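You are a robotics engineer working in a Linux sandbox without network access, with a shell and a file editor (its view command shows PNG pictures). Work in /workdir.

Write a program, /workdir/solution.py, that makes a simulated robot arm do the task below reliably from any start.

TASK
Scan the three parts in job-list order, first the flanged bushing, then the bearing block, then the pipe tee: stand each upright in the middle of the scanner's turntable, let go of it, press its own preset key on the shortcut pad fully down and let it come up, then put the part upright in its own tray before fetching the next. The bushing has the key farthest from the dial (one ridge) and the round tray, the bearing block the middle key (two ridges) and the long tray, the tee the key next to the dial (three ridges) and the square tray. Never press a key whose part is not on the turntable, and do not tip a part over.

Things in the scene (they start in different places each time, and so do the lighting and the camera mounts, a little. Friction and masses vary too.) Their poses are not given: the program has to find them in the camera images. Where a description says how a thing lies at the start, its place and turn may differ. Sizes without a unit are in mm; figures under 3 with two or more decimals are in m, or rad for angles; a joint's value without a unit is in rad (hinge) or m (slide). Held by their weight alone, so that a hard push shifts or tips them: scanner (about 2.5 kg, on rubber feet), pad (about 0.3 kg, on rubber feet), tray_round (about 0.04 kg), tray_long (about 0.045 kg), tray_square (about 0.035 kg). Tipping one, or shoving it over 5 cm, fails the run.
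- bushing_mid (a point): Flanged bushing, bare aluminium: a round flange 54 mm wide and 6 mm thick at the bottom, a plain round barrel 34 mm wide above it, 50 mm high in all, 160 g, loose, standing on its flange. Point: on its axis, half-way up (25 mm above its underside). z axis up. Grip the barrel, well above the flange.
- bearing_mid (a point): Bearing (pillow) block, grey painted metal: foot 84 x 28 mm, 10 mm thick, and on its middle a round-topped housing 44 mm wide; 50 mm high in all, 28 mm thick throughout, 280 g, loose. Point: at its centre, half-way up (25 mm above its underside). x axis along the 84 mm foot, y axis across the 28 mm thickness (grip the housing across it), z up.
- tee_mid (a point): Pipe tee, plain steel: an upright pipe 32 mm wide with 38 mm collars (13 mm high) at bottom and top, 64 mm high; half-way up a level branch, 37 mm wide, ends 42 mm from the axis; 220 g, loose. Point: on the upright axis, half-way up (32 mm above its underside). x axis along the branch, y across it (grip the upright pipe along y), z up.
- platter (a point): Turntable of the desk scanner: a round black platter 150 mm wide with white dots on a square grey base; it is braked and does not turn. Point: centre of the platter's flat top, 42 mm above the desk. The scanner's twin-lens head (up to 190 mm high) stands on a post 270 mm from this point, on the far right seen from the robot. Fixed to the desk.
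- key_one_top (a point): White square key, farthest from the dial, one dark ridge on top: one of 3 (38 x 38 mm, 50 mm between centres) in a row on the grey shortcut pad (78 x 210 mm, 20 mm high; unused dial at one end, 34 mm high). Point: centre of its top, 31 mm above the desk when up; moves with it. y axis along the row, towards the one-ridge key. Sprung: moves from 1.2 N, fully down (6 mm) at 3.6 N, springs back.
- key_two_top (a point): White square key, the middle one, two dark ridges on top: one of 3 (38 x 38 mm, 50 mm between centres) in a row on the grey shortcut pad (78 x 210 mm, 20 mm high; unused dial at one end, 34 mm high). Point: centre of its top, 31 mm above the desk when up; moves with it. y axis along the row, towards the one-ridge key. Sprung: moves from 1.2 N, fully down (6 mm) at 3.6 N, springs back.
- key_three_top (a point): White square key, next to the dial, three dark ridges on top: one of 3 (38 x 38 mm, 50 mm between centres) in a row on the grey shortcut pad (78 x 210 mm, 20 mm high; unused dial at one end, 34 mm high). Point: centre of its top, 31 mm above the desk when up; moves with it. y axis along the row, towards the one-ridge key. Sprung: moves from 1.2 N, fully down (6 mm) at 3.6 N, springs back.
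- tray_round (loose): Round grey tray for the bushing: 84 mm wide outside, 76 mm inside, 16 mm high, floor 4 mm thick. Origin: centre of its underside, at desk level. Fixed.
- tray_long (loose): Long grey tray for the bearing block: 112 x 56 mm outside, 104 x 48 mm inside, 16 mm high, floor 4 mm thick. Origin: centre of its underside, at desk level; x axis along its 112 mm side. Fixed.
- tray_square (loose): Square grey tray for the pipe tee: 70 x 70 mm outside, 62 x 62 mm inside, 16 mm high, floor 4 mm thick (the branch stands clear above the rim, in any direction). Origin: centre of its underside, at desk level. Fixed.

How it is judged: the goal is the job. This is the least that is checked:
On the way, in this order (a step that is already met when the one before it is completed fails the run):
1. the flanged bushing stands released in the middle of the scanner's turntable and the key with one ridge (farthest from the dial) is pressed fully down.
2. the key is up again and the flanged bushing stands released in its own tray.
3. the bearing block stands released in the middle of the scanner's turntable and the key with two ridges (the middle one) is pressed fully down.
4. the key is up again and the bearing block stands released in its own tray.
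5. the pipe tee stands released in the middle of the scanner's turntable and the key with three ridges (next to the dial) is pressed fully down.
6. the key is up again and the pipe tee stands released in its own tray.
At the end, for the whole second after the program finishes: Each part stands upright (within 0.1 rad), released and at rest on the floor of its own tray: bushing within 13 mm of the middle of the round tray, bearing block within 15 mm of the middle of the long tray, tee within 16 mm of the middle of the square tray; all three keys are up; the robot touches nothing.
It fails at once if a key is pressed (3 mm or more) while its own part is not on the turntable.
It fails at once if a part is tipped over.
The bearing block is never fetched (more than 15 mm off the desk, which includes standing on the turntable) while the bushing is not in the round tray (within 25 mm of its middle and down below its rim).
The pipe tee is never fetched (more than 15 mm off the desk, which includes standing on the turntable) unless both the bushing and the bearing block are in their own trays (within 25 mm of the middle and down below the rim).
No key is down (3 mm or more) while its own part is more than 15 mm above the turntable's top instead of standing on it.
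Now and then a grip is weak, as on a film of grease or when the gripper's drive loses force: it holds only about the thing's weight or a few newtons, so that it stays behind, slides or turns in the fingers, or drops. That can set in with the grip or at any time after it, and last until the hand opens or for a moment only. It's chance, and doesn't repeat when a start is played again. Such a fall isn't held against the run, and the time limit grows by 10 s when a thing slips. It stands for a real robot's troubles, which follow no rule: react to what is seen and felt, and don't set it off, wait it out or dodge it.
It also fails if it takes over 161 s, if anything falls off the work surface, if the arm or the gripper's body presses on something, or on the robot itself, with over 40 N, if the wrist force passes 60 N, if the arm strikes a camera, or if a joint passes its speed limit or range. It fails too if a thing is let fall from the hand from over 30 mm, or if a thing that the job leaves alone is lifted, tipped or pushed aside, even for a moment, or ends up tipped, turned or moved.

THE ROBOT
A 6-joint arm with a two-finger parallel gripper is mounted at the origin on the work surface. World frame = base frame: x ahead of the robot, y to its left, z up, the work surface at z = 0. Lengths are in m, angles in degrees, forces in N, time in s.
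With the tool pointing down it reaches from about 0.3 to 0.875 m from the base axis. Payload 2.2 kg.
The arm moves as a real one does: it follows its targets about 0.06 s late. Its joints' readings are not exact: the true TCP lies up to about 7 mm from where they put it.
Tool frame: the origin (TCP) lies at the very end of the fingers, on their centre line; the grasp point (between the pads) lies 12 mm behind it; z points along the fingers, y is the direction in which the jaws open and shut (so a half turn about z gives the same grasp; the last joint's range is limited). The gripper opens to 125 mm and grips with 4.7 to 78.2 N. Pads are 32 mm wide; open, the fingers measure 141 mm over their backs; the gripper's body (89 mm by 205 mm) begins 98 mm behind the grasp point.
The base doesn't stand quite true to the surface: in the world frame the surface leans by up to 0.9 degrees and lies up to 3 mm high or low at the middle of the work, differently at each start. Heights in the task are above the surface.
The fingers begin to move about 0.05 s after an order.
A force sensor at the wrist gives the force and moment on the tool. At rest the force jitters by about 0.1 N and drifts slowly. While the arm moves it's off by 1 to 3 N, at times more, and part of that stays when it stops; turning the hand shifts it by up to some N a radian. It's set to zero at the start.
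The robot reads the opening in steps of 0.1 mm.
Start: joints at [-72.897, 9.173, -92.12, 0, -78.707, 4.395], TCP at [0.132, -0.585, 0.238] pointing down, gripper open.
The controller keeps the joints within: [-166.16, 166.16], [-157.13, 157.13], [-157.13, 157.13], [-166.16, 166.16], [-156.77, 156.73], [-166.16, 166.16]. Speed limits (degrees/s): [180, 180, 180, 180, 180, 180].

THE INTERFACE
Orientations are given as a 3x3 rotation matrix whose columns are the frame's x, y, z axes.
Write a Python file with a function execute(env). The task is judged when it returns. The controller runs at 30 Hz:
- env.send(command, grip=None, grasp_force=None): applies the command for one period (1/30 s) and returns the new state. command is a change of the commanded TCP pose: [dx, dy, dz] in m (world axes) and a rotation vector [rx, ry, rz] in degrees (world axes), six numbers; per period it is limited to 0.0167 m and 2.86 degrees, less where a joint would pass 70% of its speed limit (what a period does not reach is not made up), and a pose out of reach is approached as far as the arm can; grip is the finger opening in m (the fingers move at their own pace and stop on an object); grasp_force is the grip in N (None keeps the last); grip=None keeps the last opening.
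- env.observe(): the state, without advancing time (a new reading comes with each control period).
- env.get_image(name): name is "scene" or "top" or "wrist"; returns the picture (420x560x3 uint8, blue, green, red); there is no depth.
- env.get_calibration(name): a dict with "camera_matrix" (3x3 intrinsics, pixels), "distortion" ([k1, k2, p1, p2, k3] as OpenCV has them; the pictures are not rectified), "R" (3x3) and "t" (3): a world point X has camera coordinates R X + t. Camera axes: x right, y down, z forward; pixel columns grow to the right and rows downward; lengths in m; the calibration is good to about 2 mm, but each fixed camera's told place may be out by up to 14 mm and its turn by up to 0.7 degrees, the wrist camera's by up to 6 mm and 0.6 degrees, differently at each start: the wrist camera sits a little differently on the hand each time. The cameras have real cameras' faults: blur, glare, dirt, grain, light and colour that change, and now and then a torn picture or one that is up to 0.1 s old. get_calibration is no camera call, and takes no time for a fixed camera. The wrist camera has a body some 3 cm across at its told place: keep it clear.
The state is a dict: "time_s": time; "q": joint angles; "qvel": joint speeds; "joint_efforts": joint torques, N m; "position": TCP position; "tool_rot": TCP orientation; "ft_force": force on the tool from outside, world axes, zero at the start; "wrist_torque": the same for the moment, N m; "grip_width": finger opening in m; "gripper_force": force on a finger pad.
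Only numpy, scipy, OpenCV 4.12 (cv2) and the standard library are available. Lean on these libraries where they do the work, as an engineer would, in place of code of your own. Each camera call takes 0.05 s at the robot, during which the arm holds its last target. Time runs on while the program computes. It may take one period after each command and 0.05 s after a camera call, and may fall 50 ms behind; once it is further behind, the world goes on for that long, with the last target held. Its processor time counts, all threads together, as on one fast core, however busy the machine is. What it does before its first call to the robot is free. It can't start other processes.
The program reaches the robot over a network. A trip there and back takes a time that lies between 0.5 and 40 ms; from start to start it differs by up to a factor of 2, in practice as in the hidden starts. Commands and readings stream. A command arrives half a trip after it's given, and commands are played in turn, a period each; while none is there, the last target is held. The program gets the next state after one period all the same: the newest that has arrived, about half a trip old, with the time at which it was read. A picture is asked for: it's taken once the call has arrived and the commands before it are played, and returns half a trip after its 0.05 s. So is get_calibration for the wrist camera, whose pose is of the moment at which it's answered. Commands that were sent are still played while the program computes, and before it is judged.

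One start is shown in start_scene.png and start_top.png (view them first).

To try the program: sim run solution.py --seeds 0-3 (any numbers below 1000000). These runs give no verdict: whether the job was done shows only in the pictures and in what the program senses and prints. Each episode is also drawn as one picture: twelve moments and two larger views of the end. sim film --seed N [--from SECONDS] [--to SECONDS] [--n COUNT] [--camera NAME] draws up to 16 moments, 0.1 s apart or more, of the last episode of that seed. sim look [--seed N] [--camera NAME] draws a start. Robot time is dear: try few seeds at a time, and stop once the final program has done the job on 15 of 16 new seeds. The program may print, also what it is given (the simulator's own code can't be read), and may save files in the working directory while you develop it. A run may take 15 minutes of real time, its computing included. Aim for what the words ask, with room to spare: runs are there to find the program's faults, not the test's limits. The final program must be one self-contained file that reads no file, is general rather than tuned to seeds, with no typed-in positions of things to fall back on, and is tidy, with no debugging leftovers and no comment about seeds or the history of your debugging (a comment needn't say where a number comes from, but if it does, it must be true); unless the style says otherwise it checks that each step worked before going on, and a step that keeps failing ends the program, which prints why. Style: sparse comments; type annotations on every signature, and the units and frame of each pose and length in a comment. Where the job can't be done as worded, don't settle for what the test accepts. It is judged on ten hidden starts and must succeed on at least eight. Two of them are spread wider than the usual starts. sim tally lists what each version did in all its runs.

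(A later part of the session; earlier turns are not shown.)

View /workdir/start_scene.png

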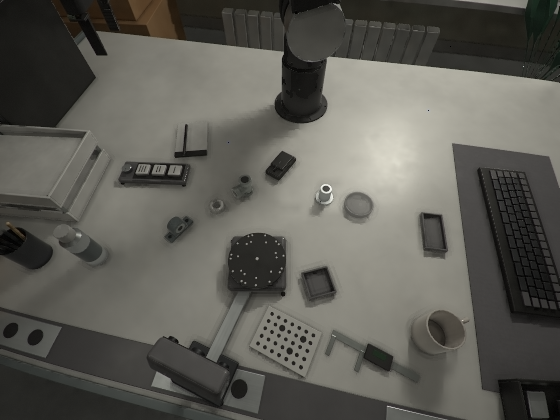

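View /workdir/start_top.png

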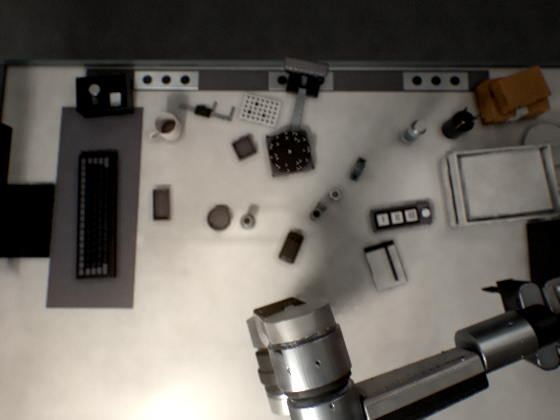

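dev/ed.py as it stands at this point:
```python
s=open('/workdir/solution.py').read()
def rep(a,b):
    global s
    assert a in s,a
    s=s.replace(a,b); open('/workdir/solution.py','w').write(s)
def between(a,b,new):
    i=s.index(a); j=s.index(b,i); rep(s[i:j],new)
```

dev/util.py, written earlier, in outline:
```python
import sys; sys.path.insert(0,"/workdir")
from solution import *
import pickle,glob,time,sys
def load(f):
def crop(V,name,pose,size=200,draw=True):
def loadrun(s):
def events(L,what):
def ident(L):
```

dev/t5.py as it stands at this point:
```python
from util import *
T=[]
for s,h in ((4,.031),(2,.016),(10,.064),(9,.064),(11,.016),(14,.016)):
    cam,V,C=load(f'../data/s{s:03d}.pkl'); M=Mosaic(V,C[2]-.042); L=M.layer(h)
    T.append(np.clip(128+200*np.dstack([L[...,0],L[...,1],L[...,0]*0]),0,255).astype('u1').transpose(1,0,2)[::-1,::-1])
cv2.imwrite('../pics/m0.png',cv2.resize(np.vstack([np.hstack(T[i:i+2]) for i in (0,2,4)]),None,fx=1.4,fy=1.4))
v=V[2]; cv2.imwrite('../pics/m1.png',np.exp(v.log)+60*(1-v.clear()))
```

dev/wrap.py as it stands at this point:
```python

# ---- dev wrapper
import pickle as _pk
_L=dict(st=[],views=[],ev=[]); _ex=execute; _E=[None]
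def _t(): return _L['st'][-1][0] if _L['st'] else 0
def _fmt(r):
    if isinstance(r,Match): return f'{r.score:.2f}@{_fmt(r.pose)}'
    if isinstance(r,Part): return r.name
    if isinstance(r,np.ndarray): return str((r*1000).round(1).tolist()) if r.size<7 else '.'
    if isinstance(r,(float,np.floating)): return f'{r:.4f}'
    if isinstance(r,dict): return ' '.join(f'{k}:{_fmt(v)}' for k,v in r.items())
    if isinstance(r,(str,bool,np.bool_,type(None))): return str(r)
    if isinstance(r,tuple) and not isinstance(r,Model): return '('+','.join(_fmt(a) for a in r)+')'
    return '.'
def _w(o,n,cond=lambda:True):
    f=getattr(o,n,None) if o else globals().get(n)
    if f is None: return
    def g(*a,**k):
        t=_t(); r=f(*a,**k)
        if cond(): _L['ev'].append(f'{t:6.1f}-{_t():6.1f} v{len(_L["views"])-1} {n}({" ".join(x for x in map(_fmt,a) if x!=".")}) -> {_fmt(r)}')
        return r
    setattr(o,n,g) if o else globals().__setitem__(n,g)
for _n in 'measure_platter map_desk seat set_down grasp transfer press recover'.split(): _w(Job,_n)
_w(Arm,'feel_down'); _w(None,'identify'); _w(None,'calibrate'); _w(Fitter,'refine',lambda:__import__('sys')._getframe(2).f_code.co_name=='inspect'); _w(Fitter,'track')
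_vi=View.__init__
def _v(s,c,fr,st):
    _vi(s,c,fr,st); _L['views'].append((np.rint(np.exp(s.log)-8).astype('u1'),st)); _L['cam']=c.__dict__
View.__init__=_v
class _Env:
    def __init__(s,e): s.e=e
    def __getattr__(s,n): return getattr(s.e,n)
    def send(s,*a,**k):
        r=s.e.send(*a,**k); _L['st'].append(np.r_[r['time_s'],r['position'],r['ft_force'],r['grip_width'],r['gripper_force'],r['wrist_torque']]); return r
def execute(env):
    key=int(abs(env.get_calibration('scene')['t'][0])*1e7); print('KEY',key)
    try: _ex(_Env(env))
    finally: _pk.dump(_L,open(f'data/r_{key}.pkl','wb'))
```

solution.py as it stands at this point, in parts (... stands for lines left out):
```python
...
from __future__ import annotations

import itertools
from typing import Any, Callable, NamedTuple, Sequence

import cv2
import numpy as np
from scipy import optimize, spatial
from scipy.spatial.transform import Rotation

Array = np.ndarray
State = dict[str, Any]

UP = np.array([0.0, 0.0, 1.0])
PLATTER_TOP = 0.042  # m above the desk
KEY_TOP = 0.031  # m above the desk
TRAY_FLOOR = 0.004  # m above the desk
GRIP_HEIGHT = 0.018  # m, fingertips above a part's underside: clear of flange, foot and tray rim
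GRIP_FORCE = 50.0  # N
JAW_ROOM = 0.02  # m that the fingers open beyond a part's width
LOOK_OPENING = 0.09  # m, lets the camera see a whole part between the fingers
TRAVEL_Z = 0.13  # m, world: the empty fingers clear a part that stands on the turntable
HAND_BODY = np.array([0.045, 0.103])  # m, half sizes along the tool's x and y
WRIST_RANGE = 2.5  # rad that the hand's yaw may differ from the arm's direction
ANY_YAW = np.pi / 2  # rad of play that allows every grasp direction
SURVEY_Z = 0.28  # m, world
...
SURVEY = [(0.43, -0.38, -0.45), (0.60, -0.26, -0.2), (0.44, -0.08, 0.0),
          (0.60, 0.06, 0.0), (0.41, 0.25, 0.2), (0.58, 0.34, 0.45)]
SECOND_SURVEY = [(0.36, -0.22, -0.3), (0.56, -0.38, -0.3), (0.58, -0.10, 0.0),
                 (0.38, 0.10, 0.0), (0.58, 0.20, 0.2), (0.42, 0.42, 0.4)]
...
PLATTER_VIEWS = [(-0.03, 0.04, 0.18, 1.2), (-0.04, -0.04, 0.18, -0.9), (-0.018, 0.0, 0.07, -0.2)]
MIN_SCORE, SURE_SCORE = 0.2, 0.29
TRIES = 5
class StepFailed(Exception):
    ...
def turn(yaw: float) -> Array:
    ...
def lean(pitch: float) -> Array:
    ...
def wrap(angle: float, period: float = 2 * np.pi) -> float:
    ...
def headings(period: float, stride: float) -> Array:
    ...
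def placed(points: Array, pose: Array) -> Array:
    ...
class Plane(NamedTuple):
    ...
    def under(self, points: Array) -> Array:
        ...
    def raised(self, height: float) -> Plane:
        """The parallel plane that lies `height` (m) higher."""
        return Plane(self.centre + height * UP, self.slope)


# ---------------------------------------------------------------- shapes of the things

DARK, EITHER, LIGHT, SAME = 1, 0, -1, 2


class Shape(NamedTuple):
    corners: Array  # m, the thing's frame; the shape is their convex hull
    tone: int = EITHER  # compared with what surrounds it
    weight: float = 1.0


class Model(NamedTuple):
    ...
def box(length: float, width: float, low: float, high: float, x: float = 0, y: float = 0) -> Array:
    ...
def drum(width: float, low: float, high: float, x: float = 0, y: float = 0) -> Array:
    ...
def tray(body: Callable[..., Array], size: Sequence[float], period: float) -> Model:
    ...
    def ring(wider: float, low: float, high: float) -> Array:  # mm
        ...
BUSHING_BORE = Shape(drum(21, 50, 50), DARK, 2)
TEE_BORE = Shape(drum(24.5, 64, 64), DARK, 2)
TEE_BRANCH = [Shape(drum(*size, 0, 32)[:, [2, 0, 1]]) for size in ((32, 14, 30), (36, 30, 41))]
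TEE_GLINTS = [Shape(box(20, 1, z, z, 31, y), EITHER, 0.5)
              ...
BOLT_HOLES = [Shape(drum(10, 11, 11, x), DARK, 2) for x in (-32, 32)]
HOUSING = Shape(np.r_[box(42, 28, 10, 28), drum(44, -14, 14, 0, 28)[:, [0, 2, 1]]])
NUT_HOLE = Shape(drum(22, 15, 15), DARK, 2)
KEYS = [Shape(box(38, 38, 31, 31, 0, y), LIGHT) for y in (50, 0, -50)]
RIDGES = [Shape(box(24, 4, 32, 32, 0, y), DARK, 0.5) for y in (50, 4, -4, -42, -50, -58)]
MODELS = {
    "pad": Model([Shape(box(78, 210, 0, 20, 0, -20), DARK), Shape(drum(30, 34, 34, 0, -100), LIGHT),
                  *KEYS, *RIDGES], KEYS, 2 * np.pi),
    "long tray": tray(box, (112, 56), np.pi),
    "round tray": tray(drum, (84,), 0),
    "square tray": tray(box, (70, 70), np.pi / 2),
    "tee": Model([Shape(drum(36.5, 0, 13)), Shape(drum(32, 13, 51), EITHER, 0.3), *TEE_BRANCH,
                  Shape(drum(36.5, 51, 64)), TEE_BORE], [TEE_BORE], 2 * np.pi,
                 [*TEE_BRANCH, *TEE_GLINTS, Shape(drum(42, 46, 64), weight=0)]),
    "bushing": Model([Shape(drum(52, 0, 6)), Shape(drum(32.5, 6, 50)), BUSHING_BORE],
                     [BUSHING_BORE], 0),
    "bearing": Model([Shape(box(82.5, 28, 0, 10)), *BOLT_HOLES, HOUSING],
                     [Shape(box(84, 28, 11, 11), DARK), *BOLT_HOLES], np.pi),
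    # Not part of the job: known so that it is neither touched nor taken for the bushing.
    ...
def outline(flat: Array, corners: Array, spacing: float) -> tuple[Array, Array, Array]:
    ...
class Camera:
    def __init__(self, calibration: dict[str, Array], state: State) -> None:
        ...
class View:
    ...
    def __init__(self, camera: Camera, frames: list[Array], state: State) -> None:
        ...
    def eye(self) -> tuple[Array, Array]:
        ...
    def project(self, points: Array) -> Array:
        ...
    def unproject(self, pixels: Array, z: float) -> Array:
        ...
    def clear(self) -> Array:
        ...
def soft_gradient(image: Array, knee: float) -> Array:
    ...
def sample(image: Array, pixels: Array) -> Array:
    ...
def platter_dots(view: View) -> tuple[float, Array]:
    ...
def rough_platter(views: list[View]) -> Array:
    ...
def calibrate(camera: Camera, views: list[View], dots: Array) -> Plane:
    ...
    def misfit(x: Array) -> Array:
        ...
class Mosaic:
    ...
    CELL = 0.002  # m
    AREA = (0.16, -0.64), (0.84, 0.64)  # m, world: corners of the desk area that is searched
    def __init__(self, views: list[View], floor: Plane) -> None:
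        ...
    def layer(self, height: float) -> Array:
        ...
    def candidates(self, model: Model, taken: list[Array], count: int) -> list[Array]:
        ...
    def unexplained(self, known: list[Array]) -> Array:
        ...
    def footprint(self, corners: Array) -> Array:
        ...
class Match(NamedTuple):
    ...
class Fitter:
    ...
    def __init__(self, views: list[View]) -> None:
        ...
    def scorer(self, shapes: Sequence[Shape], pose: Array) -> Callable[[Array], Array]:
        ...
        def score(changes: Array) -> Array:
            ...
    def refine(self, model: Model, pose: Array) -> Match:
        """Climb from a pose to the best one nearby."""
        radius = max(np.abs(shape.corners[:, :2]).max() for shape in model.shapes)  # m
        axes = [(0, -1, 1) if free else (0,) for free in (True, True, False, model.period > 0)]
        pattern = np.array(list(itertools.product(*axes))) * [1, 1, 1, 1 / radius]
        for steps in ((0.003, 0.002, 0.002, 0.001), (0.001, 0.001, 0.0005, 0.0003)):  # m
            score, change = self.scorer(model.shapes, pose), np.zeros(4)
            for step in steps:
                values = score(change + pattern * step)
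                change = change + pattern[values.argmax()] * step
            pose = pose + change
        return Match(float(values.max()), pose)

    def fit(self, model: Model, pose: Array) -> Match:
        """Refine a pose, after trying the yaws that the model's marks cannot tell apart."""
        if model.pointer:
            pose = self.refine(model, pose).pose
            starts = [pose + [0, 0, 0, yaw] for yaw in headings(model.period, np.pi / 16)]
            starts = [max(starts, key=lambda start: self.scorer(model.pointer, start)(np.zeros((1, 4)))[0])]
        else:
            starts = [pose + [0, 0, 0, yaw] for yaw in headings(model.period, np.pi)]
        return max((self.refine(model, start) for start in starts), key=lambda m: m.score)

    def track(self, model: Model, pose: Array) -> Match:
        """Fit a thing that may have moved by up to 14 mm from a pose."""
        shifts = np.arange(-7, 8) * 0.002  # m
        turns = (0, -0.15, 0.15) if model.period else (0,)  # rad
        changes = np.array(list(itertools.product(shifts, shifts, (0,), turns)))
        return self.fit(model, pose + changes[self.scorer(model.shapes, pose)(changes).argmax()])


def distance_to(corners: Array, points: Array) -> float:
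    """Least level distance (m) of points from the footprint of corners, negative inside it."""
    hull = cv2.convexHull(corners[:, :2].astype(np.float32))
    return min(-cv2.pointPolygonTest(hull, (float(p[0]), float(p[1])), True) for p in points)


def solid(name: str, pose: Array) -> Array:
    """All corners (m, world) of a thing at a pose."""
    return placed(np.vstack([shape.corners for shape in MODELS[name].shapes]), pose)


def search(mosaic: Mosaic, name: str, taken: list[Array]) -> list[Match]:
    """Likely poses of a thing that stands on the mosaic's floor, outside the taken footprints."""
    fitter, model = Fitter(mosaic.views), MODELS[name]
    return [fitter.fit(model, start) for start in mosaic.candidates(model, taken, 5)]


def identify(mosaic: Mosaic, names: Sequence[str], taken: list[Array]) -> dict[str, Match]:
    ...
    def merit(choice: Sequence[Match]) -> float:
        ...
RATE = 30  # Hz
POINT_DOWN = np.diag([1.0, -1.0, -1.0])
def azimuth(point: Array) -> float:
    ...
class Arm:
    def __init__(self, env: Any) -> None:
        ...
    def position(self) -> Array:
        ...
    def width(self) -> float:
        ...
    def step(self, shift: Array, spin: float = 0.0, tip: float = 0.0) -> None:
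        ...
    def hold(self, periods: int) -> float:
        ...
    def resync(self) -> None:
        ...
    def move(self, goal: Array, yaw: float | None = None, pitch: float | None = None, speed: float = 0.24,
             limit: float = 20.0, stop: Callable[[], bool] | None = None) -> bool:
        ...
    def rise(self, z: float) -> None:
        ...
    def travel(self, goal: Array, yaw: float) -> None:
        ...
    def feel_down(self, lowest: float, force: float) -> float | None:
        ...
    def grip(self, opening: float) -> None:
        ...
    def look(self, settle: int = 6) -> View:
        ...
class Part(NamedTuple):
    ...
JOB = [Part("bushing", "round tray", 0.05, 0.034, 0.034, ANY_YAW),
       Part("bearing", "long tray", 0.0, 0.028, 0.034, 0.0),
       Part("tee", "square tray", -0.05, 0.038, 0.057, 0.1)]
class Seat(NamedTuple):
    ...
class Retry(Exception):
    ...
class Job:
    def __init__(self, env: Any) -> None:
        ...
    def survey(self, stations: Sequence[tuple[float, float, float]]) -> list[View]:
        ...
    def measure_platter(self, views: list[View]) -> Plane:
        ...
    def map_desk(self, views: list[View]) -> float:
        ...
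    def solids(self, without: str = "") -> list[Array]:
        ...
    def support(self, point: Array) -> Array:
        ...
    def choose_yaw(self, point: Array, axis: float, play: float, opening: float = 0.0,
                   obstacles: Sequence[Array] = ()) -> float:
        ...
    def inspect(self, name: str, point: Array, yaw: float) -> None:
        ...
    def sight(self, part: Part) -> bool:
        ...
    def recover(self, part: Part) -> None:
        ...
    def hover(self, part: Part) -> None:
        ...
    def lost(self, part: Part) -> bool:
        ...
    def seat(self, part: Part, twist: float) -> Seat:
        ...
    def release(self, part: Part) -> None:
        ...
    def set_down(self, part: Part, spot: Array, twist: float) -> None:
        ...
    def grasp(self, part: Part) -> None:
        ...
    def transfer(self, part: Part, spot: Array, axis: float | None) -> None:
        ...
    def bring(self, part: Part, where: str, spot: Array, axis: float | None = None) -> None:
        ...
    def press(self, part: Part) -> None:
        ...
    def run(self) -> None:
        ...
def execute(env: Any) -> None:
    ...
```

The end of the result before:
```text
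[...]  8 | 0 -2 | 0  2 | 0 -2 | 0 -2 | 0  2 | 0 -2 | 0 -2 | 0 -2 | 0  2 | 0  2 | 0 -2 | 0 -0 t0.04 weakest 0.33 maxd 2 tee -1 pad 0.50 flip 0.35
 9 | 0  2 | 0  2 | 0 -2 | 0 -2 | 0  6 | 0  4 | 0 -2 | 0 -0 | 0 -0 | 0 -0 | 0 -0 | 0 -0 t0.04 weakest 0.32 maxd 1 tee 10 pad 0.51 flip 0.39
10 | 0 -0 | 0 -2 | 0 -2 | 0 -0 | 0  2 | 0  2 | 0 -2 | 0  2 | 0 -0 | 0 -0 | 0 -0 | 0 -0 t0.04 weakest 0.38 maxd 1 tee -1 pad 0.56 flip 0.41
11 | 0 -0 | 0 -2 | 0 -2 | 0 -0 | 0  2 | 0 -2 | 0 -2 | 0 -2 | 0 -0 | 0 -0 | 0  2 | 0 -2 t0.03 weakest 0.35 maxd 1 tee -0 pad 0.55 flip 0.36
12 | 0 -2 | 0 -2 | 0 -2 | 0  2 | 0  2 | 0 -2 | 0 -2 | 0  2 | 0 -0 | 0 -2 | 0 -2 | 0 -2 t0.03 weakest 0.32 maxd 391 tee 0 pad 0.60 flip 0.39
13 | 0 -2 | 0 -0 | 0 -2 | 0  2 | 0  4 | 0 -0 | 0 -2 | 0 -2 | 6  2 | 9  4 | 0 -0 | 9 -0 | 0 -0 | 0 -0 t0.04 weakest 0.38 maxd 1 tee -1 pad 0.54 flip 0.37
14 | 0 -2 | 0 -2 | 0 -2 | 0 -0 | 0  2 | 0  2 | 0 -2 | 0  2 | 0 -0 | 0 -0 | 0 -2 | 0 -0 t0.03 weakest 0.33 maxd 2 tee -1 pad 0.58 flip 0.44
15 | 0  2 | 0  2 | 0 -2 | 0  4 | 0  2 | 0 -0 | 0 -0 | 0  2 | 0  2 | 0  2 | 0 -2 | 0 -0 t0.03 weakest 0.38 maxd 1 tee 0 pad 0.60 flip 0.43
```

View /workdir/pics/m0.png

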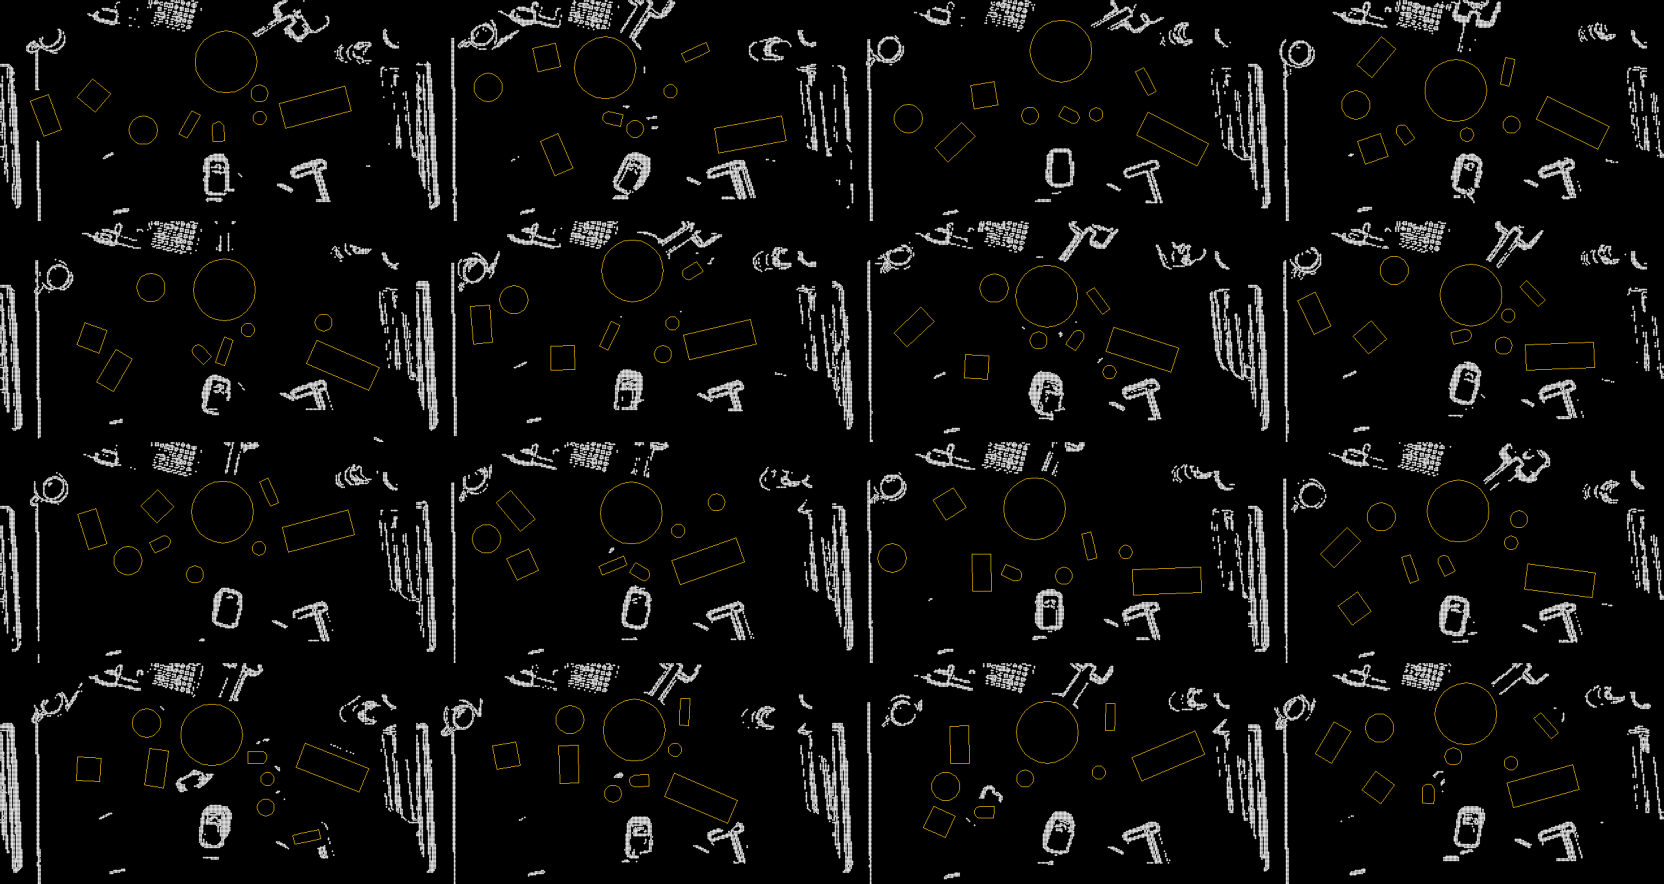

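```bash
cd /workdir/dev; mkdir -p ../data/v1; cp ../data/run*.pkl ../data/v1/; for s in $(seq 0 15); do cp ../data/run$s.pkl ../data/runo$s.pkl; done; python3 - <<'E'
from ed import *
between("    def fit(self","\n\ndef distance_to",'''    def fit(self, model: Model, pose: Array) -> Match:
        """Fit a thing that stands within 14 mm of a pose, trying the yaws that its marks leave open."""
        shifts = np.arange(-7, 8) * 0.002  # m
        turns = np.arange(-2, 3) * 0.08 if model.period and not model.pointer else (0,)  # rad
        changes = np.array(list(itertools.product(shifts, shifts, (0,), turns)))
        pose = pose + changes[self.scorer(model.shapes, pose)(changes).argmax()]
        if model.pointer:
            return self.refine(model, self.aim(model, self.refine(model, pose).pose))
        starts = [pose + [0, 0, 0, yaw] for yaw in headings(model.period, np.pi)]
        return max((self.refine(model, start) for start in starts), key=lambda match: match.score)

    def aim(self, model: Model, pose: Array) -> Array:
        """The pose turned so that the model's pointer fits best."""
        stride, still = np.pi / 18, np.zeros((1, 4))  # rad; no change of pose
        yaws = headings(model.period, stride)
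        scores = [self.scorer(model.pointer, np.r_[pose[:3], yaw])(still)[0] for yaw in yaws]
        fine = signal.resample(ndimage.gaussian_filter1d(scores, 0.8, mode="wrap"), 5 * len(yaws))
        return np.r_[pose[:3], fine.argmax() * stride / 5]

    def vet(self, model: Model, match: Match) -> Match:
        """Rescore a thing that has holes, so that it needs both these and its outline to do well."""
        if all(shape.weight != HOLE for shape in model.shapes):
            return match
        product = 1.0
        for holes in (True, False):
            shapes = [s if (s.weight == HOLE) == holes else s._replace(weight=0) for s in model.shapes]
            product *= max(self.scorer(shapes, match.pose)(np.zeros((1, 4)))[0], 0)
        return Match(float(np.sqrt(product)), match.pose)
''')
rep("from scipy import optimize, spatial","from scipy import ndimage, optimize, signal, spatial")
rep("DARK, 2)","DARK, HOLE)")
rep("= 1, 0, -1, 2\n","= 1, 0, -1, 2\nHOLE = 2.0  # the weight of a hole's outline\n")
rep(".track(",".fit(")
rep('''        axes = [(0, -1, 1) if free else (0,) for free in (True, True, False, model.period > 0)]
        pattern = np.array(list(itertools.product(*axes))) * [1, 1, 1, 1 / radius]''','''        turns = (0, -1 / radius, 1 / radius) if model.period and not model.pointer else (0,)  # rad/m
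        pattern = np.array(list(itertools.product((0, -1, 1), (0, -1, 1), (0,), turns)))''')
rep("[fitter.fit(model, start) for start in mosaic.candidates(model, taken, 5)]","[fitter.vet(model, fitter.fit(model, start)) for start in mosaic.candidates(model, taken, 5)]")
E
sed -i "s/_w(Fitter,'track')/_w(Fitter,'fit',lambda:__import__('sys')._getframe(2).f_code.co_name=='sight')/" wrap.py
cat > t12.py <<'E'
from util import *
from multiprocessing import Pool
def job(a):
    k,s=a; L,V=loadrun(f'o{s}'); P=ident(L); t=time.process_time()
    i=next(events(L,'sag(tee'))[0]-1; close=Fitter([V[i]]).fit(MODELS['tee'],P['tee']).pose
    if k: cam,V,C=load(f'../data/s{s:03d}.pkl')
    else: c,sl=eval(next(events(L,'survey'))[1].split('->')[1]); C=Plane(np.array(c)/1e3,np.array(sl)/1e3); V=V[:9]
    M=Mosaic(V,C.raised(-.042)); taken=[drum(190,0,0)+C.centre]; out=f'{s:2d}'
    for g in (['pad'],['long tray','round tray','square tray'],['tee','bushing','bearing','nut']):
        for n in g:
            A=search(M,n,taken); ok=[np.linalg.norm(a.pose[:2]-P[n][:2])<.011 for a in A]
            b=max([a for a,o in zip(A,ok) if o]+[Match(0,P[n])],key=lambda a:a.score)
            out+=f' |{n[:3]} {np.argmax(ok)} {b.score*100:2.0f}/{max([a.score for a,o in zip(A,ok) if not o]+[0])*100:2.0f}'
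            if n=='tee': out+=f' y{np.degrees(wrap(b.pose[3]-close[3])):+3.0f}'
        taken+=[solid(n,P[n]) for n in g]
    return out+f' {time.process_time()-t:.1f}'
print('\n'.join(Pool(4).map(job,[(0,s) for s in range(16)]+[(1,s) for s in range(2,16)])))
E
OMP_NUM_THREADS=1 python3 t12.py
```

```text
 0 |pad 0 55/39 |lon 1 35/25 |rou 0 43/20 |squ 0 43/21 |tee 0 40/16 y +0 |bus 0 44/22 |bea 2 41/19 |nut 0 39/26 5.1
 1 |pad 0 61/45 |lon 0 34/ 7 |rou 0 39/22 |squ 0 39/20 |tee 0 47/13 y -2 |bus 0 41/17 |bea 0 50/13 |nut 0 38/24 4.5
 2 |pad 0 45/30 |lon 0 33/21 |rou 0 41/20 |squ 0 35/21 |tee 0 33/13 y -4 |bus 0 42/22 |bea 0 36/14 |nut 0 32/20 5.0
 3 |pad 0 49/32 |lon 0 42/25 |rou 0 43/18 |squ 0 38/21 |tee 0 40/18 y -6 |bus 0 43/31 |bea 1 49/20 |nut 0 43/23 5.2
 4 |pad 0 51/31 |lon 0 38/13 |rou 0 41/19 |squ 0 43/27 |tee 0 35/18 y+18 |bus 0 45/29 |bea 2 38/17 |nut 0 47/24 4.7
 5 |pad 0 56/40 |lon 0 41/16 |rou 0 45/26 |squ 0 42/22 |tee 0 48/16 y +0 |bus 0 38/13 |bea 0 48/17 |nut 0 40/30 5.0
 6 |pad 0 45/25 |lon 0 31/22 |rou 0 36/20 |squ 0 33/18 |tee 0 37/16 y +0 |bus 0 37/24 |bea 1 43/19 |nut 0 32/24 5.1
 7 |pad 0 57/37 |lon 0 42/19 |rou 0 41/21 |squ 0 42/20 |tee 0 37/12 y +4 |bus 0 41/13 |bea 2 41/19 |nut 0 47/27 5.1
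 8 |pad 0 50/34 |lon 0 42/23 |rou 0 40/18 |squ 0 39/19 |tee 0 33/20 y +6 |bus 0 48/28 |bea 1 41/17 |nut 0 40/24 5.8
 9 |pad 0 51/36 |lon 0 40/19 |rou 0 40/26 |squ 0 38/26 |tee 0 34/21 y +2 |bus 0 37/18 |bea 2 35/22 |nut 0 45/23 5.4
10 |pad 0 56/37 |lon 0 40/18 |rou 0 40/20 |squ 0 38/18 |tee 0 38/18 y +0 |bus 0 45/25 |bea 2 45/20 |nut 0 38/28 5.3
11 |pad 0 55/37 |lon 0 43/19 |rou 0 43/20 |squ 0 35/22 |tee 0 36/20 y -2 |bus 0 45/24 |bea 2 46/20 |nut 0 41/26 5.3
12 |pad 0 60/40 |lon 0 38/12 |rou 0 40/28 |squ 0 40/21 |tee 0 45/19 y +2 |bus 0 43/13 |bea 0  0/22 |nut 0 40/15 5.1
13 |pad 0 54/37 |lon 0 44/20 |rou 0 45/25 |squ 0 44/20 |tee 0 43/18 y +4 |bus 0 39/13 |bea 2 45/23 |nut 0 44/21 5.8
14 |pad 0 58/41 |lon 0 43/13 |rou 0 43/19 |squ 0 33/21 |tee 0 44/20 y +2 |bus 0 43/22 |bea 2 45/21 |nut 0 43/23 5.1
15 |pad 0 60/45 |lon 0 42/14 |rou 0 42/23 |squ 0 38/15 |tee 0 37/15 y +2 |bus 0 43/11 |bea 0 46/18 |nut 0 38/25 4.9
 2 |pad 0 46/30 |lon 0 33/17 |rou 0 40/20 |squ 0 35/20 |tee 0 32/19 y -2 |bus 0 43/21 |bea 0 36/13 |nut 0 35/22 5.7
 3 |pad 0 53/33 |lon 0 41/17 |rou 0 44/18 |squ 0 37/20 |tee 0 39/20 y -6 |bus 0 44/33 |bea 0 49/22 |nut 0 44/23 5.8
 4 |pad 0 50/32 |lon 0 35/15 |rou 0 44/20 |squ 0 41/20 |tee 0 37/18 y +4 |bus 0 44/31 |bea 1 38/17 |nut 0 48/27 5.7
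 5 |pad 0 57/42 |lon 0 43/ 6 |rou 0 44/27 |squ 0 41/22 |tee 0 49/22 y +0 |bus 0 40/19 |bea 0 48/15 |nut 0 40/31 5.8
 6 |pad 0 47/30 |lon 0 30/10 |rou 0 37/20 |squ 0 35/17 |tee 0 41/16 y +2 |bus 0 39/29 |bea 0 44/20 |nut 0 34/24 6.0
 7 |pad 0 55/36 |lon 0 44/16 |rou 0 41/20 |squ 0 41/20 |tee 0 40/15 y +6 |bus 0 42/18 |bea 0 41/17 |nut 0 49/26 5.9
 8 |pad 0 51/33 |lon 0 41/14 |rou 0 40/18 |squ 0 41/18 |tee 0 35/21 y +0 |bus 0 50/26 |bea 0 42/14 |nut 0 42/23 6.3
 9 |pad 0 51/38 |lon 0 39/17 |rou 0 40/26 |squ 0 37/23 |tee 0 36/15 y +2 |bus 0 39/23 |bea 0 37/13 |nut 0 47/23 5.8
10 |pad 0 55/36 |lon 0 39/16 |rou 0 43/19 |squ 0 43/22 |tee 0 36/18 y +2 |bus 0 46/26 |bea 0 46/17 |nut 0 38/30 5.6
11 |pad 0 53/35 |lon 0 42/18 |rou 0 44/20 |squ 0 38/22 |tee 0 39/21 y -4 |bus 0 45/28 |bea 0 44/21 |nut 0 42/28 6.1
12 |pad 0 60/41 |lon 0 40/ 7 |rou 0 40/29 |squ 0 42/20 |tee 0 46/17 y +2 |bus 0 43/26 |bea 0 45/15 |nut 0 42/28 5.7
13 |pad 0 58/38 |lon 0 44/15 |rou 0 46/27 |squ 0 44/22 |tee 0 45/17 y +4 |bus 0 39/13 |bea 0 45/21 |nut 0 45/23 6.1
14 |pad 0 59/43 |lon 0 43/14 |rou 0 42/23 |squ 0 36/23 |tee 0 40/18 y +2 |bus 0 42/26 |bea 0 45/22 |nut 0 44/25 5.5
15 |pad 0 63/48 |lon 1 42/12 |rou 0 43/23 |squ 0 40/20 |tee 0 39/14 y +2 |bus 0 41/29 |bea 0 44/20 |nut 0 40/25 5.4
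```

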